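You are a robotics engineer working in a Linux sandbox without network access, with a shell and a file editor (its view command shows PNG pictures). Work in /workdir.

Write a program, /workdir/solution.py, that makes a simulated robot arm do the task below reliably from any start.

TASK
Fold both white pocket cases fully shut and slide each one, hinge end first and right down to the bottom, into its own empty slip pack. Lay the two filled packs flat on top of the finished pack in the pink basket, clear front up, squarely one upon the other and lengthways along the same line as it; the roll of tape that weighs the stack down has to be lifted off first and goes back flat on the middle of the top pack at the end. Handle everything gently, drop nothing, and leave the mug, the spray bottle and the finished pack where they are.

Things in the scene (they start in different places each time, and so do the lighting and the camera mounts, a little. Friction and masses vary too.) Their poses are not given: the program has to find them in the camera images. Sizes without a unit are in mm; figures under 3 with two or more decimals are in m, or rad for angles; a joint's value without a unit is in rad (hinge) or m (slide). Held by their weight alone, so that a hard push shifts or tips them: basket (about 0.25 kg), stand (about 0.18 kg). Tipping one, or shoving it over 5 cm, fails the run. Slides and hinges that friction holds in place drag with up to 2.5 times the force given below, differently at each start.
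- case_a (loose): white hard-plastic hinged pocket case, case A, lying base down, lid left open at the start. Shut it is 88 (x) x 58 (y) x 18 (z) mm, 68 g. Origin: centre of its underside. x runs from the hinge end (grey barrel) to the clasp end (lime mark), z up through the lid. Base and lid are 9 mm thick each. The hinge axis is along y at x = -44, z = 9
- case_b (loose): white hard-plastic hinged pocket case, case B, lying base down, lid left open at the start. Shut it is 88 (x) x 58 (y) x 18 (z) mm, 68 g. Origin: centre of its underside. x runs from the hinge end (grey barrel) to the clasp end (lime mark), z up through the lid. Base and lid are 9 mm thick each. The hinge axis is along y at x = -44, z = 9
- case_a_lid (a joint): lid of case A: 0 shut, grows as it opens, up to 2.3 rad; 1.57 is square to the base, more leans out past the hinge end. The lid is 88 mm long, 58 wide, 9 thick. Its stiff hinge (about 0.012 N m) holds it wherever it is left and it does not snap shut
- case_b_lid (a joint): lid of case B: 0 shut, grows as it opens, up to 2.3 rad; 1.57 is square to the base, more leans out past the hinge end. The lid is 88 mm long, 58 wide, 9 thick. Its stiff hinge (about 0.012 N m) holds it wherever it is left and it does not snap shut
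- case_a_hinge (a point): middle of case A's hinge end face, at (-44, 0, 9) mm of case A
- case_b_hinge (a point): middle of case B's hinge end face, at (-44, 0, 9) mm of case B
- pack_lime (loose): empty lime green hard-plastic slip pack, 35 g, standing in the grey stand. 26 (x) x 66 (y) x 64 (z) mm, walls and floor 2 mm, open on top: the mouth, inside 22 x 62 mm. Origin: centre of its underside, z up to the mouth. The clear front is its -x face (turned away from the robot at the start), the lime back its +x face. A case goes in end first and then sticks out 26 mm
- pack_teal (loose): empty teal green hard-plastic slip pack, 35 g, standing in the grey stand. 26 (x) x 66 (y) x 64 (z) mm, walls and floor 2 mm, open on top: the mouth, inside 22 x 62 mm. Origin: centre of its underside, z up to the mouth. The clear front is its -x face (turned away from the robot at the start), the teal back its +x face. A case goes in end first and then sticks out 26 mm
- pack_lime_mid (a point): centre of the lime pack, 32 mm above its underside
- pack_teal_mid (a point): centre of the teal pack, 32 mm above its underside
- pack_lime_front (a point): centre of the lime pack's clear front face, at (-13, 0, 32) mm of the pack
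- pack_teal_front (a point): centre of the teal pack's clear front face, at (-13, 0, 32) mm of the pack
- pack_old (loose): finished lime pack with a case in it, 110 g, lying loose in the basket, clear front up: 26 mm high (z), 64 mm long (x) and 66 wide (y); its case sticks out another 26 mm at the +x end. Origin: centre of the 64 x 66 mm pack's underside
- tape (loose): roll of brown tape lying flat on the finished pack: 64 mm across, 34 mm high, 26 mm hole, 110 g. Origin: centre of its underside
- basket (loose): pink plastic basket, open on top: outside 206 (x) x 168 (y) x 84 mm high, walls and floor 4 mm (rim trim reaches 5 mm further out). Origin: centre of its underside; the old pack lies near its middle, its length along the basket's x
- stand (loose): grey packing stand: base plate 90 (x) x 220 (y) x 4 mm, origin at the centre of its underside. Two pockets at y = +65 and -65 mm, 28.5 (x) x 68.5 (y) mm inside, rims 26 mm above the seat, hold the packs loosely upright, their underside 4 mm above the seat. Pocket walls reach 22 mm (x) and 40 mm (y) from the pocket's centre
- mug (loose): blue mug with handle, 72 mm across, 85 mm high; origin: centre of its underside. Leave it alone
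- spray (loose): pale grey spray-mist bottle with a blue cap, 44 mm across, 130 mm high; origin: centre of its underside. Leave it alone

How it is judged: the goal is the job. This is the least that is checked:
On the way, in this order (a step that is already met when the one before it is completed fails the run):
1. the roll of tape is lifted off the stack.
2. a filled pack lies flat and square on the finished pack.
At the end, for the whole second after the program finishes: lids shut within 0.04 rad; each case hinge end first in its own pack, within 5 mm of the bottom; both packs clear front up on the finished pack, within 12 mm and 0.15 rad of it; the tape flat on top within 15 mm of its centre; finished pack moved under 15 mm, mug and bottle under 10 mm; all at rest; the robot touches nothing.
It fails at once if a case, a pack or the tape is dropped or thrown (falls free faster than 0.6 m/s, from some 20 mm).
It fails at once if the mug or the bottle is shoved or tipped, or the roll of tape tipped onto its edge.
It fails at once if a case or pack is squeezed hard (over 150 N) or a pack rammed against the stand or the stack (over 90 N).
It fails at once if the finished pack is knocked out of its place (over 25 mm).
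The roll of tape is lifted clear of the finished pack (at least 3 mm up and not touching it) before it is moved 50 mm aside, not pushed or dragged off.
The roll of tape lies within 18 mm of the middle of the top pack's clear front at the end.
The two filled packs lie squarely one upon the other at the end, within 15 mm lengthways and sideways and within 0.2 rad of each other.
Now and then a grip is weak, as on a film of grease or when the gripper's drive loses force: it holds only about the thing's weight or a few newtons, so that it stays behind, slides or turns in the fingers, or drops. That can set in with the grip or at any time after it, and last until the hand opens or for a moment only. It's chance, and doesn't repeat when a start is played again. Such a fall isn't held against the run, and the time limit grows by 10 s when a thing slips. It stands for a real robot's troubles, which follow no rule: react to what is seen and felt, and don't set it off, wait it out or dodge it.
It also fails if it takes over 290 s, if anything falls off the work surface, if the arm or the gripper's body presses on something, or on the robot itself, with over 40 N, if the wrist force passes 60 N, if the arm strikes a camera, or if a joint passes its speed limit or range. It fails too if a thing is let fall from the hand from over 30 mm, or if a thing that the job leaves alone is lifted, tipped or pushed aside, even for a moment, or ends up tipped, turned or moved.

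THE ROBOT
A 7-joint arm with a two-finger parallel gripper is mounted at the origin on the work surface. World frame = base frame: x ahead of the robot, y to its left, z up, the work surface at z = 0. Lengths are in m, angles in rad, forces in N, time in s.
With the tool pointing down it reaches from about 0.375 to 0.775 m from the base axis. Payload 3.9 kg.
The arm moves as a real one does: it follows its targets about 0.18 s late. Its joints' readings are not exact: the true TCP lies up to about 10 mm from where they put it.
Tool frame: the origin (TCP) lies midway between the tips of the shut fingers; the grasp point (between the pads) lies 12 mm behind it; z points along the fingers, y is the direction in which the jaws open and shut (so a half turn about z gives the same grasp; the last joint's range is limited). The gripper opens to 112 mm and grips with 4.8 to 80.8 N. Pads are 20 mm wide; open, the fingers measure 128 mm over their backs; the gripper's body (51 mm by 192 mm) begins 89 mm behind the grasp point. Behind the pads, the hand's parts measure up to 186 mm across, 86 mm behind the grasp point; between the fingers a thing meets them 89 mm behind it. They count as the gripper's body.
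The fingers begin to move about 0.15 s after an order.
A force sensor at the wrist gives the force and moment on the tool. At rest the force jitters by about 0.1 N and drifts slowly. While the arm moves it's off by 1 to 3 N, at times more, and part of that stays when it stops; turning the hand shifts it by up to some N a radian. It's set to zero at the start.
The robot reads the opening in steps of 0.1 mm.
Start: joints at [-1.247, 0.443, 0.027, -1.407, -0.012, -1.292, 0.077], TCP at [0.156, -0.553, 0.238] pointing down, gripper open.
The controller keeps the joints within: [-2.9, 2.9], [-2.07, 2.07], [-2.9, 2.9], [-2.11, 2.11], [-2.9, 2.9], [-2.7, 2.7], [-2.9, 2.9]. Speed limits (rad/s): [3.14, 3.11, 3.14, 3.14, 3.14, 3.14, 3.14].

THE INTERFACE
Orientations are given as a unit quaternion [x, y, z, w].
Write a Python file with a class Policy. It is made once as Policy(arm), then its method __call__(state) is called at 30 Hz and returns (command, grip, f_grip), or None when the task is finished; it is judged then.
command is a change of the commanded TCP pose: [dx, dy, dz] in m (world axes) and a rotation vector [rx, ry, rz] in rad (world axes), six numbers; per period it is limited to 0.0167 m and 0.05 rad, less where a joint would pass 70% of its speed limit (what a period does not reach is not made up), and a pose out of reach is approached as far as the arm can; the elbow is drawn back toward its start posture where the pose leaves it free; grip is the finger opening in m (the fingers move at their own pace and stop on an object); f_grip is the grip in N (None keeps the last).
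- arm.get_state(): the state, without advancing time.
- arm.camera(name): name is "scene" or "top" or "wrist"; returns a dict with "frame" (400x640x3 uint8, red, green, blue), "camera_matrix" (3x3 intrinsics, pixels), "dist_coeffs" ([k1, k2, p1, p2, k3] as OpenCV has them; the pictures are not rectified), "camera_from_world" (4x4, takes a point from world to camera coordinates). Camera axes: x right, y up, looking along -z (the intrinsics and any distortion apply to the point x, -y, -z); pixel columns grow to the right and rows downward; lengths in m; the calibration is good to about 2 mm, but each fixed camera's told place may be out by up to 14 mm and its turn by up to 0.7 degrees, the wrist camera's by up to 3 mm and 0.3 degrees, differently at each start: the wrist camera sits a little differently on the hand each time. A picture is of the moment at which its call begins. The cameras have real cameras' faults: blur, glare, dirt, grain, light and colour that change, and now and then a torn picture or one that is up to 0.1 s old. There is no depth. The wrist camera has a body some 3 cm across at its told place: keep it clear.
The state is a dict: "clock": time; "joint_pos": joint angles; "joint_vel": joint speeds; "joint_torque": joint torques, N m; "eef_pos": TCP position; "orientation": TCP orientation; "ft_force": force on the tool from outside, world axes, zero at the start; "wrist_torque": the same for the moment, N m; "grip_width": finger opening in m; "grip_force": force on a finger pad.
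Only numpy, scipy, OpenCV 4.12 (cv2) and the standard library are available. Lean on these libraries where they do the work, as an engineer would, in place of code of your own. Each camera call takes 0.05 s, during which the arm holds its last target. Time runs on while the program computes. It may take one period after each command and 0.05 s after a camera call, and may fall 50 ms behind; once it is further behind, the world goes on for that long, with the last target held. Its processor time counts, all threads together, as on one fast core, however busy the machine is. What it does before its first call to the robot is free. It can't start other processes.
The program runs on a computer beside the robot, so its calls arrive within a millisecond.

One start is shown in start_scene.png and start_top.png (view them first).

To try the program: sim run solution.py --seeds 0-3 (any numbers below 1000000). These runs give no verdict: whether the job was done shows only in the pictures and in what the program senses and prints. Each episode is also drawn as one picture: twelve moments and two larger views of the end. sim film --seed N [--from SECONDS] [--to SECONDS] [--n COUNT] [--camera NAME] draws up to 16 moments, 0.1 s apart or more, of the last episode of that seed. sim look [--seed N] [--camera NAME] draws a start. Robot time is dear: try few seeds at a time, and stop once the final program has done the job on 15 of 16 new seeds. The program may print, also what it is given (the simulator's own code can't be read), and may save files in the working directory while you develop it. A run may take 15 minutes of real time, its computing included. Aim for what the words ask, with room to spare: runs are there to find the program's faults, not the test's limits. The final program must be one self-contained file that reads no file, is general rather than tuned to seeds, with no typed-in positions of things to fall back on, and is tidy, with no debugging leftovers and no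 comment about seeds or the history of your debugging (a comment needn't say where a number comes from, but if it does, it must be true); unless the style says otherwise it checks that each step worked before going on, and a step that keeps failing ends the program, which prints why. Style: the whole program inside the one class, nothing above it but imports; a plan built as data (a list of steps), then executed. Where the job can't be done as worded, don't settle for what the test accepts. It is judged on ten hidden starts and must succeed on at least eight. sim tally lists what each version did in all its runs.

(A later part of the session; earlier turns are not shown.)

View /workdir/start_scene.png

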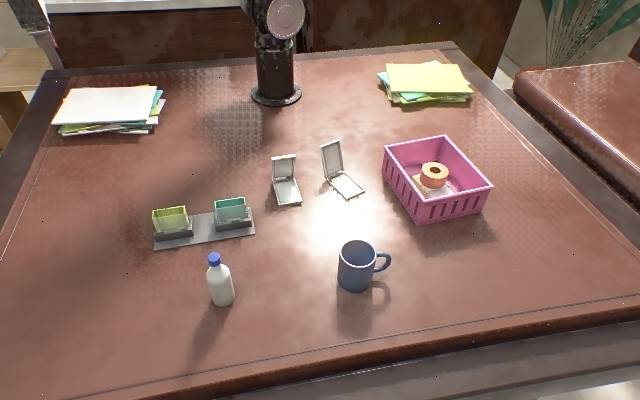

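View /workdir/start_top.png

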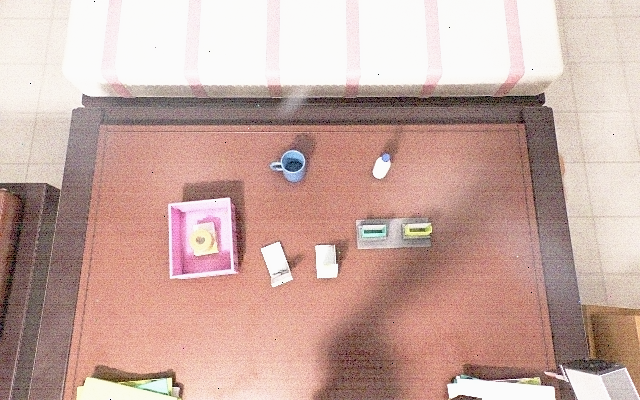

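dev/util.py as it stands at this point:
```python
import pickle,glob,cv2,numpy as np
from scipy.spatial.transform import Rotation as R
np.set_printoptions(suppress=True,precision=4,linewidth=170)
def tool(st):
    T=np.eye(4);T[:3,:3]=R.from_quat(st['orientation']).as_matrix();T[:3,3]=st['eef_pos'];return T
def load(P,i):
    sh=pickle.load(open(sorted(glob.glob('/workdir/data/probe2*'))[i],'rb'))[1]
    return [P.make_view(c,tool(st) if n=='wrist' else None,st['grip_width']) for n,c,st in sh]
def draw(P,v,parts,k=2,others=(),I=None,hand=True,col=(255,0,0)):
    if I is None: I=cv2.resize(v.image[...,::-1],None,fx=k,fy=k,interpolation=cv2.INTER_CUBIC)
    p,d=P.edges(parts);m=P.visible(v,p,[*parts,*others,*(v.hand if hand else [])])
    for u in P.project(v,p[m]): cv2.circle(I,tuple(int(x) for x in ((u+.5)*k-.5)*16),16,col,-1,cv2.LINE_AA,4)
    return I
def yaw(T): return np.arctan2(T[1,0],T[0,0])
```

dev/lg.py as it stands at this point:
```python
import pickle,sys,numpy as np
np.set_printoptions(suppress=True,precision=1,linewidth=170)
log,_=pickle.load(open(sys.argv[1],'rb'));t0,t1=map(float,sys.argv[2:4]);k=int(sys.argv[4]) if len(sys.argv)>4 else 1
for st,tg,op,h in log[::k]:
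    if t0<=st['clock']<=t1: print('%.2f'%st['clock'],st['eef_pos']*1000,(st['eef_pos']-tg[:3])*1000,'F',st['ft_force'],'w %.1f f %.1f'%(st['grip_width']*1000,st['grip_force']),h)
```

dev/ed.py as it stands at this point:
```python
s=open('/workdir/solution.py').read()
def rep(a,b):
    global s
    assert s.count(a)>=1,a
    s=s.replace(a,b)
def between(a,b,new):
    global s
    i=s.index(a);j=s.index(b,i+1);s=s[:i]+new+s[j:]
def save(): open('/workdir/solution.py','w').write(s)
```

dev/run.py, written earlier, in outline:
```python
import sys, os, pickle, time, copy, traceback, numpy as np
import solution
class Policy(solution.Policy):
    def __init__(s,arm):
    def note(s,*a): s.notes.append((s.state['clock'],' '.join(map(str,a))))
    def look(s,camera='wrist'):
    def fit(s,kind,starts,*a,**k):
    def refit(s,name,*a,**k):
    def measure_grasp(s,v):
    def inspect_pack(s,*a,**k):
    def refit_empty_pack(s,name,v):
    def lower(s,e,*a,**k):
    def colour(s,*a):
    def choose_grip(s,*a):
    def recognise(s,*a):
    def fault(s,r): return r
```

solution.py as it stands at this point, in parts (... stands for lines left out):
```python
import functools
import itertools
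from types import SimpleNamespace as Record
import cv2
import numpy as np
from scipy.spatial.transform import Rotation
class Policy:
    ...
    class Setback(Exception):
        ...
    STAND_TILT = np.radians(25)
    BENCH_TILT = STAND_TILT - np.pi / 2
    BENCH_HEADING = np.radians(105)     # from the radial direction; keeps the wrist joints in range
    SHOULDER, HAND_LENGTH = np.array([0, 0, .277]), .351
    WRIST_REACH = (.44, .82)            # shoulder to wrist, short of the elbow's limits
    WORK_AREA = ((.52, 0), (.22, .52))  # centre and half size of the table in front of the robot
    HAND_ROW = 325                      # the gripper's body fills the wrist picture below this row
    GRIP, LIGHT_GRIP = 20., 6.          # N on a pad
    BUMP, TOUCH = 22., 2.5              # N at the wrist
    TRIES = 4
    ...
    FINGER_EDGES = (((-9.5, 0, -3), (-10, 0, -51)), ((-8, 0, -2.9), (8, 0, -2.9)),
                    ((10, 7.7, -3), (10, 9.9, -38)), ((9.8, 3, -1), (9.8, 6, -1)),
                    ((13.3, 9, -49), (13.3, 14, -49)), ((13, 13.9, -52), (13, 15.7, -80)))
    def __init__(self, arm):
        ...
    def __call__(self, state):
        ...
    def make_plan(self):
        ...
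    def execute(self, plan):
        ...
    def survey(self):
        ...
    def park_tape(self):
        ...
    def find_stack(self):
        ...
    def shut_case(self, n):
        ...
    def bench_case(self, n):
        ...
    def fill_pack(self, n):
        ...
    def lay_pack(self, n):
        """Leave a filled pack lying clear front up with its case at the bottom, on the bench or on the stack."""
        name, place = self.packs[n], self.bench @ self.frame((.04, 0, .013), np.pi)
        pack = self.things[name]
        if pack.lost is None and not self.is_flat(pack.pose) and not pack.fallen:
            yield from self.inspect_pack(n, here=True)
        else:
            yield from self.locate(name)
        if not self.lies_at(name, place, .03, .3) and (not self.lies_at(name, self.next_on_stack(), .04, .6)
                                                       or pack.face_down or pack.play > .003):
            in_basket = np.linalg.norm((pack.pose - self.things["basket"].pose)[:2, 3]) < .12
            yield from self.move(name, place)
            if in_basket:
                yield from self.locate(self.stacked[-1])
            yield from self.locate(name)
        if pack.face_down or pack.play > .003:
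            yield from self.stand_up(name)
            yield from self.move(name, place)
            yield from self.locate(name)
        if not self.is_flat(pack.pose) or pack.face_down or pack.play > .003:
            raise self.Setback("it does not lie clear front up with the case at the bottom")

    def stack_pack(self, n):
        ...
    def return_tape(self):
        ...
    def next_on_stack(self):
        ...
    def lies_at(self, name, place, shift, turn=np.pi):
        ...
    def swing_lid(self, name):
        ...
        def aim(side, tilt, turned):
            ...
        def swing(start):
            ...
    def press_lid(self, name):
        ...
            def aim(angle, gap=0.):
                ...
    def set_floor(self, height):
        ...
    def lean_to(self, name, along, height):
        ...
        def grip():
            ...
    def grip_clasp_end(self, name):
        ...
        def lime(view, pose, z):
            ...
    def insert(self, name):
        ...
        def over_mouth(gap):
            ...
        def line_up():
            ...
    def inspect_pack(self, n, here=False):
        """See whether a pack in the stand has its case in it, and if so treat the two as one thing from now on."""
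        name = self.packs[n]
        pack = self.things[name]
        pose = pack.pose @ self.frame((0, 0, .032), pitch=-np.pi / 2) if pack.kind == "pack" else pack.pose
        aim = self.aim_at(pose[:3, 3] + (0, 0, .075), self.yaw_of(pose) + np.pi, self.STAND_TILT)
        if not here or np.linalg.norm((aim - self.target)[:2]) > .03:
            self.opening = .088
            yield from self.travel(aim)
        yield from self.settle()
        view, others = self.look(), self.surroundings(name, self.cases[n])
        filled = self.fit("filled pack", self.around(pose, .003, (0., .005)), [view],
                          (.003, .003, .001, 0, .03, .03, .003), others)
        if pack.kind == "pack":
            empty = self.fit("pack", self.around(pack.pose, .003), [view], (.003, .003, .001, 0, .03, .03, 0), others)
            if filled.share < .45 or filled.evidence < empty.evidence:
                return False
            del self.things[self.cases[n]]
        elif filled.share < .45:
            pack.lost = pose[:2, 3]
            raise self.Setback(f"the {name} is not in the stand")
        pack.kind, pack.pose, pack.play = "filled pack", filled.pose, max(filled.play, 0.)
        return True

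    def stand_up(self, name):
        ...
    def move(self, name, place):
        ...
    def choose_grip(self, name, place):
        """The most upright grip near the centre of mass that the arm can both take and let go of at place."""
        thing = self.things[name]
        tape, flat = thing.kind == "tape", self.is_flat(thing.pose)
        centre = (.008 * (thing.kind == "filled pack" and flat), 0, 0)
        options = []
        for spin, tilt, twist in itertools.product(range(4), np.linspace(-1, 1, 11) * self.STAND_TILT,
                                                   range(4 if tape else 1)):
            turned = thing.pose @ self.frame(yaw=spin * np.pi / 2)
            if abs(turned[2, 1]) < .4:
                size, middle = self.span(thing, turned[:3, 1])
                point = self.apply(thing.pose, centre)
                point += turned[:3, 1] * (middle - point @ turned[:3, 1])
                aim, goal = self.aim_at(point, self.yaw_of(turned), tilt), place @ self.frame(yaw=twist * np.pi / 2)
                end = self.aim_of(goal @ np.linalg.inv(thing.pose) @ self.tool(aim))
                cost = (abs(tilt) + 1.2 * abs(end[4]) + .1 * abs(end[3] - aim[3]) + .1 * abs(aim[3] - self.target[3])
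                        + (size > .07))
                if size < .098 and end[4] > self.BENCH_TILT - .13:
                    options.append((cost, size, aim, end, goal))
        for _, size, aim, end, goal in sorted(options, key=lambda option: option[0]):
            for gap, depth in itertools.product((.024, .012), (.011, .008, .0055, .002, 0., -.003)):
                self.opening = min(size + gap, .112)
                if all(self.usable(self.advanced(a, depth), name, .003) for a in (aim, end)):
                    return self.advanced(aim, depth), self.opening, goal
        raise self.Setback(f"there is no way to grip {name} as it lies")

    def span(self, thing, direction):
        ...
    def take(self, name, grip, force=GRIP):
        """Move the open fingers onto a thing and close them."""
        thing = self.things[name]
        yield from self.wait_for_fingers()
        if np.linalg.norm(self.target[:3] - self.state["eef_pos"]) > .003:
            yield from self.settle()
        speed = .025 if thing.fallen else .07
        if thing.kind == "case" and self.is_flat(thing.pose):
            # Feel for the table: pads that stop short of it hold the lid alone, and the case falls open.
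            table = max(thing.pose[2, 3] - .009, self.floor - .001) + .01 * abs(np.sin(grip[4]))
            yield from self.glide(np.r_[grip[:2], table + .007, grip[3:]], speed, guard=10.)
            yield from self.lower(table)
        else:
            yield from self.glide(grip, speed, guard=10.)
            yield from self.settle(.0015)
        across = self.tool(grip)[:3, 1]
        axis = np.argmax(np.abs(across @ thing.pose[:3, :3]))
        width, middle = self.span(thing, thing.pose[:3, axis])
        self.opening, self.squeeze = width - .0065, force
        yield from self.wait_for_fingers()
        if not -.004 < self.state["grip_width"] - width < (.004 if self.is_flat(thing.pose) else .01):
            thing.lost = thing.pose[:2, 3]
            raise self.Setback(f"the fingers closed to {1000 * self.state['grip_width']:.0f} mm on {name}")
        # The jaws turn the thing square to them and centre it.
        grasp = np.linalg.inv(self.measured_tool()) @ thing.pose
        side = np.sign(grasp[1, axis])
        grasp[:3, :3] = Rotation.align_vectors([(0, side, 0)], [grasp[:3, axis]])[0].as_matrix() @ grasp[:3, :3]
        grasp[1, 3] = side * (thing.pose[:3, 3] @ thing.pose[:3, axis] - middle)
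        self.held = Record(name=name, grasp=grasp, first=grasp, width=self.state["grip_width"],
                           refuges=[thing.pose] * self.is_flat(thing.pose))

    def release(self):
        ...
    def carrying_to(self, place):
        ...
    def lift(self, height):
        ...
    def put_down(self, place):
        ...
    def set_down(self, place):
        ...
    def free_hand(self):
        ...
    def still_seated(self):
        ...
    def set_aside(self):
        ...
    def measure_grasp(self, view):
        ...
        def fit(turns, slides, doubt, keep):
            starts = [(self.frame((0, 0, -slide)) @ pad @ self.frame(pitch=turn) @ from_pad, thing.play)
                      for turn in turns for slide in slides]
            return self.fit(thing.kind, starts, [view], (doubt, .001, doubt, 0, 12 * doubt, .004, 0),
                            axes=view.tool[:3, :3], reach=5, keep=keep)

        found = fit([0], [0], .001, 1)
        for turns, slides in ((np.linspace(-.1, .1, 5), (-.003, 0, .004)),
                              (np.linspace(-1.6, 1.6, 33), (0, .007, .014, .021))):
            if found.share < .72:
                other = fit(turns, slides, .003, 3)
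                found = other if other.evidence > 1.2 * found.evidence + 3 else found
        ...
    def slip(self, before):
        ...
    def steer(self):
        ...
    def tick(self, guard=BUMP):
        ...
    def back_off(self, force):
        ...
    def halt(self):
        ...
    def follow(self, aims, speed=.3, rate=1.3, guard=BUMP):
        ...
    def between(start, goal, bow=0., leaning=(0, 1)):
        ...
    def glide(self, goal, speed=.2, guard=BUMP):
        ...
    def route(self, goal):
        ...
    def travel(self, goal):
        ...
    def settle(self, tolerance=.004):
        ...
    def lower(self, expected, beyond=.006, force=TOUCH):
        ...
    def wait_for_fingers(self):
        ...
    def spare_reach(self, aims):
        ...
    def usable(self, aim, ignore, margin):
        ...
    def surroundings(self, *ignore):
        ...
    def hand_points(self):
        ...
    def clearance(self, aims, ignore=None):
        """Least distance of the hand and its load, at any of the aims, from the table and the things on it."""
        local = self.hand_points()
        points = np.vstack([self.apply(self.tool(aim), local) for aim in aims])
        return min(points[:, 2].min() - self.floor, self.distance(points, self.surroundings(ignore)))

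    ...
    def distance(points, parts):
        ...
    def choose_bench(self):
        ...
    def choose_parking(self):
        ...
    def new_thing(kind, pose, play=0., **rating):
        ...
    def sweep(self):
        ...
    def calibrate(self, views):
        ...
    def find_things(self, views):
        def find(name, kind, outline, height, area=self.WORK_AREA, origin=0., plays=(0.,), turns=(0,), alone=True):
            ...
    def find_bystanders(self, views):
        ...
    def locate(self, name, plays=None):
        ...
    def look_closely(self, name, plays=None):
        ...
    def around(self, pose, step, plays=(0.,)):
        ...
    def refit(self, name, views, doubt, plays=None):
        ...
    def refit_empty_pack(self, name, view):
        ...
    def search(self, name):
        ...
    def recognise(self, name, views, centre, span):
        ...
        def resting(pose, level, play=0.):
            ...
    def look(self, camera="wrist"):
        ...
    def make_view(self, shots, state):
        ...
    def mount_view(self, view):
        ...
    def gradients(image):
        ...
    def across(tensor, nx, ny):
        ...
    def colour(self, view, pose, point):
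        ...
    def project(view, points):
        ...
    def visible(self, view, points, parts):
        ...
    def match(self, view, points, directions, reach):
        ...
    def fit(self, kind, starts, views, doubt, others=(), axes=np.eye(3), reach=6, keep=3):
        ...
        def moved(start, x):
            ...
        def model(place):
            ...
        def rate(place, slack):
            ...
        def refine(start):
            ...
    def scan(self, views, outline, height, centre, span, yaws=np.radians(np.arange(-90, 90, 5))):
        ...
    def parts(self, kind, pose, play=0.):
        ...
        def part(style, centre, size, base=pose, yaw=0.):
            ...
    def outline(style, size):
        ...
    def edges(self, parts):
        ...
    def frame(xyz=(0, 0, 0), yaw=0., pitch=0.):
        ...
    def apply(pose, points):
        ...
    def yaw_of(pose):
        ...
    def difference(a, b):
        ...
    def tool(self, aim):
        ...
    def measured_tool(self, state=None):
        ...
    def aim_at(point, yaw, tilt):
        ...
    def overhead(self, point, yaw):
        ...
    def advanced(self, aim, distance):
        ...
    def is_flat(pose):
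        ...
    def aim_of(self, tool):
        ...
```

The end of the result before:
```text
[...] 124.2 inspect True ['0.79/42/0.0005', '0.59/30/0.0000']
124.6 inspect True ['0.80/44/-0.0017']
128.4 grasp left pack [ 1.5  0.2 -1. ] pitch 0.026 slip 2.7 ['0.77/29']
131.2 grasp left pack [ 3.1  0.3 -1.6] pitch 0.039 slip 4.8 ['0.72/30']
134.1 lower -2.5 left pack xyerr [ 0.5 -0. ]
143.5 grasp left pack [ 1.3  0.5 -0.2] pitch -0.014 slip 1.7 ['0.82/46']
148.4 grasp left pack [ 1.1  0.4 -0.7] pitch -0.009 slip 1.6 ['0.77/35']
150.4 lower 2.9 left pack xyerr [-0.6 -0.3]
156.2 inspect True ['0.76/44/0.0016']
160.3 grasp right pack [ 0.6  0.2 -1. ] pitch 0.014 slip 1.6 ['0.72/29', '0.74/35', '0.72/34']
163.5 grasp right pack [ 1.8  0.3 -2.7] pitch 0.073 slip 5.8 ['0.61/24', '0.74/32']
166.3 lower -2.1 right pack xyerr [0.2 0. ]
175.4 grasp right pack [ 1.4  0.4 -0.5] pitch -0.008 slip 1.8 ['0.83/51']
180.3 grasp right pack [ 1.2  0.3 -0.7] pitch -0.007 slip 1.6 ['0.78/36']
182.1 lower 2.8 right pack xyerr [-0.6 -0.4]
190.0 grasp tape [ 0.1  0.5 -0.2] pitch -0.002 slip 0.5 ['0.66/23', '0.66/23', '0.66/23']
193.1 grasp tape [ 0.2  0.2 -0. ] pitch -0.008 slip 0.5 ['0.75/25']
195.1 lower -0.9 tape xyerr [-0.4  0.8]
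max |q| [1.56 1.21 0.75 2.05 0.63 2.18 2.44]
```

```bash
cd /workdir; cat > dev/pk.py <<'EOF'
import pickle,sys,numpy as np
np.set_printoptions(suppress=True,precision=1,linewidth=170)
for f in sys.argv[2:]:
  log,_=pickle.load(open(f,'rb'));print(f)
  F=np.array([l[0]['ft_force'] for l in log]);n=np.linalg.norm(F,axis=1)
  for i in range(len(log)):
    if n[i]>float(sys.argv[1]) and n[i]==n[max(0,i-30):i+30].max(): print('  %.1f'%log[i][0]['clock'],F[i],log[i][3],(log[i][0]['eef_pos']*1000))
EOF
python3 dev/pk.py 11 data/run_223465733.pkl data/run_223465727.pkl
cat > dev/t5.py <<'EOF'
import sys,time; sys.path.insert(0,'dev'); sys.path.insert(0,'.')
from solution import *; from util import *
for i in range(10):
    sh=pickle.load(open(sorted(glob.glob('/workdir/data/probe2*'))[i],'rb'))[1]
    P=Policy(Record(get_state=lambda:sh[0][2]))
    V=[P.make_view(c,st if n=='wrist' else None) for n,c,st in sh]
    P.calibrate(V[3:7]);P.find_things(V[3:7]);o=[]
    for n,v in (('left pack',V[7]),('right pack',V[8])):
        p=P.things[n].pose;ot=P.surroundings(n)
        a=P.fit("filled pack", P.around(p@P.frame((0,0,.032),pitch=-np.pi/2), .003, (0., .005)), [v],(.003, .003, .001, 0, .03, .03, .003), ot)
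        b=P.fit("pack", P.around(p, .003), [v], (.003, .003, .001, 0, .03, .03, 0), ot);o+=['%.2f/%.0f vs %.2f/%.0f'%(a.share,a.evidence,b.share,b.evidence)]
    print(o)
EOF
python3 dev/t5.py; python3 dev/lg.py data/run_223465733.pkl 138.8 142.2 3
```

```text
data/run_223465733.pkl
  52.4 [-4.3  7.7 32.6] case A [ 408.9 -251.1    5.5]
  101.3 [-4.2  7.2 25.2] None [ 410.6 -250.3    5.7]
  174.4 [-2.4  3.8 13.6] right pack [ 407.8 -255.6    9.7]
data/run_223465727.pkl
  52.3 [-3.4  6.1 24. ] case A [ 409.1 -251.1    5.6]
  102.5 [-3.8  6.8 25.2] case B [ 408.5 -251.3    5.6]
  142.6 [-2.6  4.3 12.8] left pack [ 408.1 -256.1    9.3]
['0.56/31 vs 0.62/32', '0.53/24 vs 0.59/30']
['0.64/30 vs 0.86/48', '0.62/27 vs 0.83/48']
['0.62/33 vs 0.84/48', '0.68/38 vs 0.63/35']
['0.60/26 vs 0.78/43', '0.58/26 vs 0.82/47']
['0.59/31 vs 0.88/61', '0.62/30 vs 0.78/45']
['0.65/35 vs 0.62/32', '0.61/30 vs 0.70/37']
['0.55/27 vs 0.89/55', '0.61/32 vs 0.88/58']
['0.62/22 vs 0.80/32', '0.62/25 vs 0.88/42']
['0.59/27 vs 0.82/45', '0.62/30 vs 0.78/42']
['0.60/35 vs 0.87/60', '0.63/35 vs 0.84/50']
138.82 [ 412.4 -245.1   67.8] [2.7 6.2 0.4] F [ 0.2  0.1 -0.1] w 88.0 f 0.0 None
138.93 [ 411.7 -246.6   67.7] [3.6 9.2 0.2] F [0.1 1.  0. ] w 88.4 f 0.0 None
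139.03 [ 409.6 -251.7   67.4] [ 1.5  4.2 -0. ] F [-0.1 -0.  -0.4] w 89.8 f 0.0 None
139.12 [ 408.4 -255.4   67.5] [0.4 0.4 0. ] F [-0.2 -0.4  0. ] w 90.0 f 0.0 None
139.22 [ 407.9 -256.3   67.5] [-0.1 -0.5  0. ] F [ 0.2 -0.3 -0.2] w 90.0 f 0.0 None
139.32 [ 407.9 -256.4   67.5] [-0.1 -0.5  0.2] F [ 0.2 -0.1 -0.2] w 90.0 f 0.0 None
139.43 [ 408.  -256.2   67.5] [-0.1 -0.4  1.7] F [ 0.3 -0.1 -0.2] w 90.0 f 0.0 None
139.53 [ 408.1 -256.2   67.1] [ 0.1 -0.3  5.8] F [ 0.2 -0.2  0. ] w 90.0 f 0.0 None
139.62 [ 408.3 -256.1   65.1] [ 0.2 -0.3 10.5] F [-0.  -0.1  0.1] w 90.0 f 0.0 None
139.72 [ 408.9 -256.2   62. ] [ 0.8 -0.3 14.4] F [ 0.1 -0.1 -0.6] w 90.0 f 0.0 None
139.82 [ 409.7 -256.5   57.9] [ 1.7 -0.6 17.3] F [0.1 0.1 0.3] w 90.0 f 0.0 None
139.93 [ 409.4 -256.7   50.9] [ 1.4 -0.8 17.3] F [0.2 0.2 0. ] w 90.0 f 0.0 None
140.03 [ 408.8 -256.8   43. ] [ 0.7 -0.9 16.4] F [-0.3  0.   0.4] w 90.0 f 0.0 None
140.12 [ 408.4 -256.9   35.5] [ 0.3 -1.1 15.7] F [0.4 0.1 0.2] w 90.0 f 0.0 None
140.22 [ 408.2 -257.    28.2] [ 0.1 -1.2 14. ] F [ 0.1 -0.7 -0.1] w 90.0 f 0.0 None
140.32 [ 408.  -257.    21.6] [-0.1 -1.2  9.8] F [0.6 0.  0.3] w 90.0 f 0.0 None
140.43 [ 407.8 -257.    16.6] [-0.3 -1.2  5.2] F [-0.3  0.5 -0.3] w 90.0 f 0.0 None
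140.53 [ 407.8 -257.1   14. ] [-0.3 -1.2  2.5] F [ 0.2 -0.1 -0.2] w 90.0 f 0.0 None
140.62 [ 408.  -257.    12.8] [-0.1 -1.1  1.4] F [ 0.3 -0.2  0. ] w 90.0 f 0.0 None
140.72 [ 407.9 -256.7   12. ] [-0.1 -0.8  0.6] F [ 0.4  0.1 -0. ] w 90.0 f 0.0 None
140.82 [ 407.8 -256.3   11.2] [-0.3 -0.5 -0.2] F [ 0.3  0.  -0.1] w 90.0 f 0.0 None
140.93 [ 407.5 -256.1   10.5] [-0.5 -0.2 -0.9] F [ 0.2 -0.1  0.1] w 90.0 f 0.0 None
141.03 [ 407.3 -255.8    9.9] [-0.8  0.  -1.5] F [ 0.2 -0.1  0. ] w 90.0 f 0.0 None
141.12 [ 407.  -255.7    9.4] [-1.1  0.2 -2. ] F [ 0.4 -0.2 -0.4] w 90.0 f 0.0 None
141.22 [ 407.4 -255.7   10. ] [-0.7  0.1 -1.4] F [ 0.2 -0.  -0.3] w 90.0 f 0.0 None
141.32 [ 408.2 -256.    11.2] [ 0.1 -0.2 -0.2] F [ 0.3  0.3 -0.1] w 90.0 f 0.0 None
141.43 [ 408.7 -256.2   12.2] [ 0.7 -0.3  0.8] F [-0.1 -0.  -0.2] w 90.0 f 0.0 None
141.53 [ 408.9 -256.1   12.6] [ 0.8 -0.3  1.2] F [ 0.1  0.1 -0.2] w 90.0 f 0.0 None
141.62 [ 408.6 -255.9   12.7] [ 0.5 -0.1  1.3] F [ 0.1 -0.1 -0.1] w 90.0 f 0.0 None
141.72 [ 408.5 -255.9   12.5] [ 0.4 -0.   1.1] F [ 0.2 -0.1 -0. ] w 87.3 f 0.0 None
141.82 [ 408.5 -255.9   12.3] [ 0.4 -0.1  0.9] F [ 0.1 -0.  -0.1] w 76.4 f 0.0 None
141.93 [ 408.4 -255.9   12.1] [ 0.3 -0.   0.7] F [-0.2  0.5  2.5] w 66.0 f 20.0 None
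142.03 [ 408.4 -255.9   12.1] [ 0.3 -0.1 -0. ] F [-0.3  1.   4.3] w 66.0 f 20.0 left pack
142.12 [ 408.4 -255.9   12.1] [ 0.3 -0.1 -5.5] F [0.1 0.4 0.5] w 66.0 f 20.0 left pack
```

```bash
cd /workdir; python3 - <<'EOF'
import sys; sys.path.insert(0,'dev')
from ed import *
between('''        if pack.kind == "pack":
            empty''','''        pack.kind, pack.pose, pack.play''','''        green = np.mean([self.colour(view, filled.pose, (.046, y, .008)) @ (-1, 2, -1) for y in (-.016, 0, .016)])
        if filled.share < .45 or green > .07:
            if pack.kind == "pack":
                return False
            pack.lost = pose[:2, 3]
            raise self.Setback(f"the {name} is not in the stand")
        self.things.pop(self.cases[n], None)
''')
rep('''        if thing.kind == "case" and self.is_flat(thing.pose):
            # Feel''','''        if thing.kind == "case" and self.is_flat(thing.pose) and (thing.fallen or grip[4] < -.6):
            # Feel''')
rep("(.011, .008, .0055, .002, 0., -.003)","(.011, .007, .004, .002, 0., -.003)")
rep("name, .003) for a in (aim, end)","name, .0035) for a in (aim, end)")
rep("min(points[:, 2].min() - self.floor,","min(points[:, 2].min() - self.floor + .002,")
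rep("1.2 * found.evidence + 3","1.15 * found.evidence + 7")
rep('''        if pack.lost is None and not self.is_flat(pack.pose) and not pack.fallen:
            yield from self.inspect_pack(n, here=True)
        else:
            yield from self.locate(name)
''','''        if pack.lost is not None or pack.fallen or self.is_flat(pack.pose):
            yield from self.locate(name)
        elif np.linalg.norm(pack.pose[:2, 3] - self.target[:2]) > .03:
            yield from self.inspect_pack(n)
''')
rep("if not here or np.linalg.norm((aim - self.target)[:2]) > .03:","if not here:")
save()
EOF
cat > dev/mkfault.py <<'EOF'
import sys
name,spec=sys.argv[1:3]
open(f'/workdir/dev/f_{name}.py','w').write(f'''
import sys; sys.path.insert(0,'/workdir/dev')
import run
class Policy(run.Policy):
    faults={spec}
    def fault(s,r):
        # (kind, steep, skip, delay, ticks, extra width)
        h=s.held; t=s.state['clock']
        if h is not getattr(s,'last',None):
            s.last=h; s.active=None
            if h:
                key=(s.things[h.name].kind,abs(s.target[4])>.3)
                for f in s.faults:
                    if tuple(f[:2])==key:
                        f[2]-=1
                        if f[2]==-1: s.active=[t+f[3],f[4],f[5]]
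        a=getattr(s,'active',None)
        if h and a and t>a[0] and a[1]>0:
            if len(a)==3: a.append(1); print('   FAULT %.1f'%t,h.name,s.state['eef_pos'].round(3),s.target[3:].round(2))
            a[1]-=1; return r[0],h.width+a[2],r[2]
        return r
''')
EOF
python3 dev/mkfault.py a "[['tape',False,0,0.4,8,.003],['case',False,0,3.0,8,.003],['case',True,1,0.5,8,.003]]"
python3 dev/mkfault.py b "[['case',True,0,2.8,8,.003],['filled pack',False,0,4.2,8,.003]]"
python3 dev/mkfault.py c "[['filled pack',True,0,0.0,25,.001],['filled pack',True,2,3.4,8,.003]]"
for p in "a 5" "b 6" "c 7"; do set -- $p; sim run dev/f_$1.py --seeds $2 > dev/out_$1.txt 2>&1 & done; wait; cat dev/out_[abc].txt
```

```text
seed 5: ran (275.98 s, 7.25 s of it while the program computed)
  peaks (forces smoothed over 0.04 s; joint_speed as a share of its limit): {'wrist_N': 35.9, 'joint_speed': 0.68}
  printed:
    /workdir/data/run_223644914.pkl
      9.5 s  done: survey the table
       FAULT 16.2 tape [0.564 0.311 0.045] [-0.07  0.  ]
     16.9 s  could not lift the tape off: tape slips in the fingers
     33.0 s  done: lift the tape off
     35.4 s  done: find the finished pack
     51.8 s  done: shut case 1
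       FAULT 57.5 case A [ 0.411 -0.161  0.041] [-1.18  0.  ]
     58.6 s  could not put case 1 on the bench: case A slipped out of the fingers
       recognise case A ('case', array([ 0.3999, -0.1799,  0.0152]), 'z', array([ 0., -0.,  1.]), 'yaw -1.21 play 0.000 share 0.76 ev 119')
     78.3 s  could not shut case 1: the hand met 37 N
     84.9 s  done: shut case 1
     84.9 s  done: put case 1 on the bench
    107.7 s  done: slide case 1 into its pack
    124.0 s  done: shut case 2
    133.5 s  done: put case 2 on the bench
       FAULT 141.0 case B [ 0.386 -0.3    0.035] [ 1.16 -1.13]
    142.0 s  could not slide case 2 into its pack: case B slipped out of the fingers
       recognise case B ('open case', array([ 0.4009, -0.2707,  0.0102]), 'z', array([-0., -0.,  1.]), 'yaw -1.95 play -0.017 share 0.66 ev 135')
    158.5 s  done: shut case 2
    158.5 s  done: put case 2 on the bench
    182.9 s  done: slide case 2 into its pack
    200.4 s  done: lay pack 2 flat
    213.1 s  done: stack pack 2
    221.5 s  could not lay pack 1 flat: right pack slipped out of the fingers
       recognise right pack ('filled pack', array([ 0.5489, -0.3253,  0.0419]), 'z', array([ 0.99,  0.15, -0.03]), 'yaw -2.99 play 0.004 share 0.81 ev 87')
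    247.3 s  done: lay pack 1 flat
    261.3 s  done: stack pack 1
    274.4 s  done: put the tape back
seed 5 drawn, picture: /workdir/pics/film_23_5.png
1 run
seed 6: ran (267.97 s, 6.94 s of it while the program computed)
  peaks (forces smoothed over 0.04 s; joint_speed as a share of its limit): {'wrist_N': 22.42, 'joint_speed': 0.68}
  printed:
    /workdir/data/run_223644911.pkl
      9.5 s  done: survey the table
     25.0 s  done: lift the tape off
     27.5 s  done: find the finished pack
     43.5 s  done: shut case 1
     52.9 s  done: put case 1 on the bench
       FAULT 62.3 case A [ 0.407 -0.266  0.179] [ 1.19 -1.08]
     63.3 s  could not slide case 1 into its pack: case A slipped out of the fingers
       recognise case A ('case', array([ 0.4224, -0.2488,  0.0103]), 'z', array([ 0.12, -0.15,  0.98]), 'yaw -2.14 play 0.000 share 0.74 ev 79')
     89.1 s  done: shut case 1
     89.1 s  done: put case 1 on the bench
    112.8 s  done: slide case 1 into its pack
    129.4 s  done: shut case 2
    139.0 s  done: put case 2 on the bench
    160.9 s  done: slide case 2 into its pack
    177.5 s  done: lay pack 2 flat
       FAULT 184.6 left pack [0.586 0.075 0.103] [-0.58 -0.  ]
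    185.6 s  could not stack pack 2: left pack slipped out of the fingers
       recognise left pack ('filled pack', array([0.5763, 0.1353, 0.0192]), 'z', array([ 0., -0.,  1.]), 'yaw -0.77 play 0.004 share 0.76 ev 103')
    207.1 s  done: lay pack 2 flat
    221.1 s  done: stack pack 2
    241.0 s  done: lay pack 1 flat
    253.2 s  done: stack pack 1
    266.4 s  done: put the tape back
seed 6 drawn, picture: /workdir/pics/film_24_6.png
1 run
seed 7: ran (259.95 s, 6.7 s of it while the program computed)
  peaks (forces smoothed over 0.04 s; joint_speed as a share of its limit): {'wrist_N': 15.82, 'joint_speed': 0.68}
  printed:
    /workdir/data/run_223644945.pkl
      9.5 s  done: survey the table
     24.5 s  done: lift the tape off
     27.1 s  done: find the finished pack
     42.6 s  done: shut case 1
     52.0 s  done: put case 1 on the bench
     73.1 s  done: slide case 1 into its pack
     88.8 s  done: shut case 2
     98.2 s  done: put case 2 on the bench
    111.2 s  could not slide case 2 into its pack: the case has slipped in the fingers
    126.6 s  done: shut case 2
    126.6 s  done: put case 2 on the bench
    152.9 s  done: slide case 2 into its pack
       FAULT 155.5 left pack [ 0.54  -0.203  0.04 ] [-0.01  0.44]
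    157.3 s  could not lay pack 2 flat: left pack slipped out of the fingers
       recognise left pack ('filled pack', array([ 0.5418, -0.2011,  0.0438]), 'z', array([ 1.  , -0.01, -0.  ]), 'yaw 3.13 play 0.000 share 0.70 ev 79')
    183.1 s  done: lay pack 2 flat
    197.9 s  done: stack pack 2
       FAULT 208.3 right pack [ 0.411 -0.27   0.079] [ 1.15 -1.09]
    209.4 s  could not lay pack 1 flat: right pack slipped out of the fingers
       recognise right pack ('filled pack', array([ 0.4019, -0.268 ,  0.0186]), 'z', array([-0., -0.,  1.]), 'yaw -2.01 play 0.001 share 0.74 ev 129')
    220.8 s  done: lay pack 1 flat
    226.0 s  could not stack pack 1: right pack slips in the fingers
    231.7 s  done: lay pack 1 flat
    245.6 s  done: stack pack 1
    258.4 s  done: put the tape back
seed 7 drawn, picture: /workdir/pics/film_25_7.png
1 run
```

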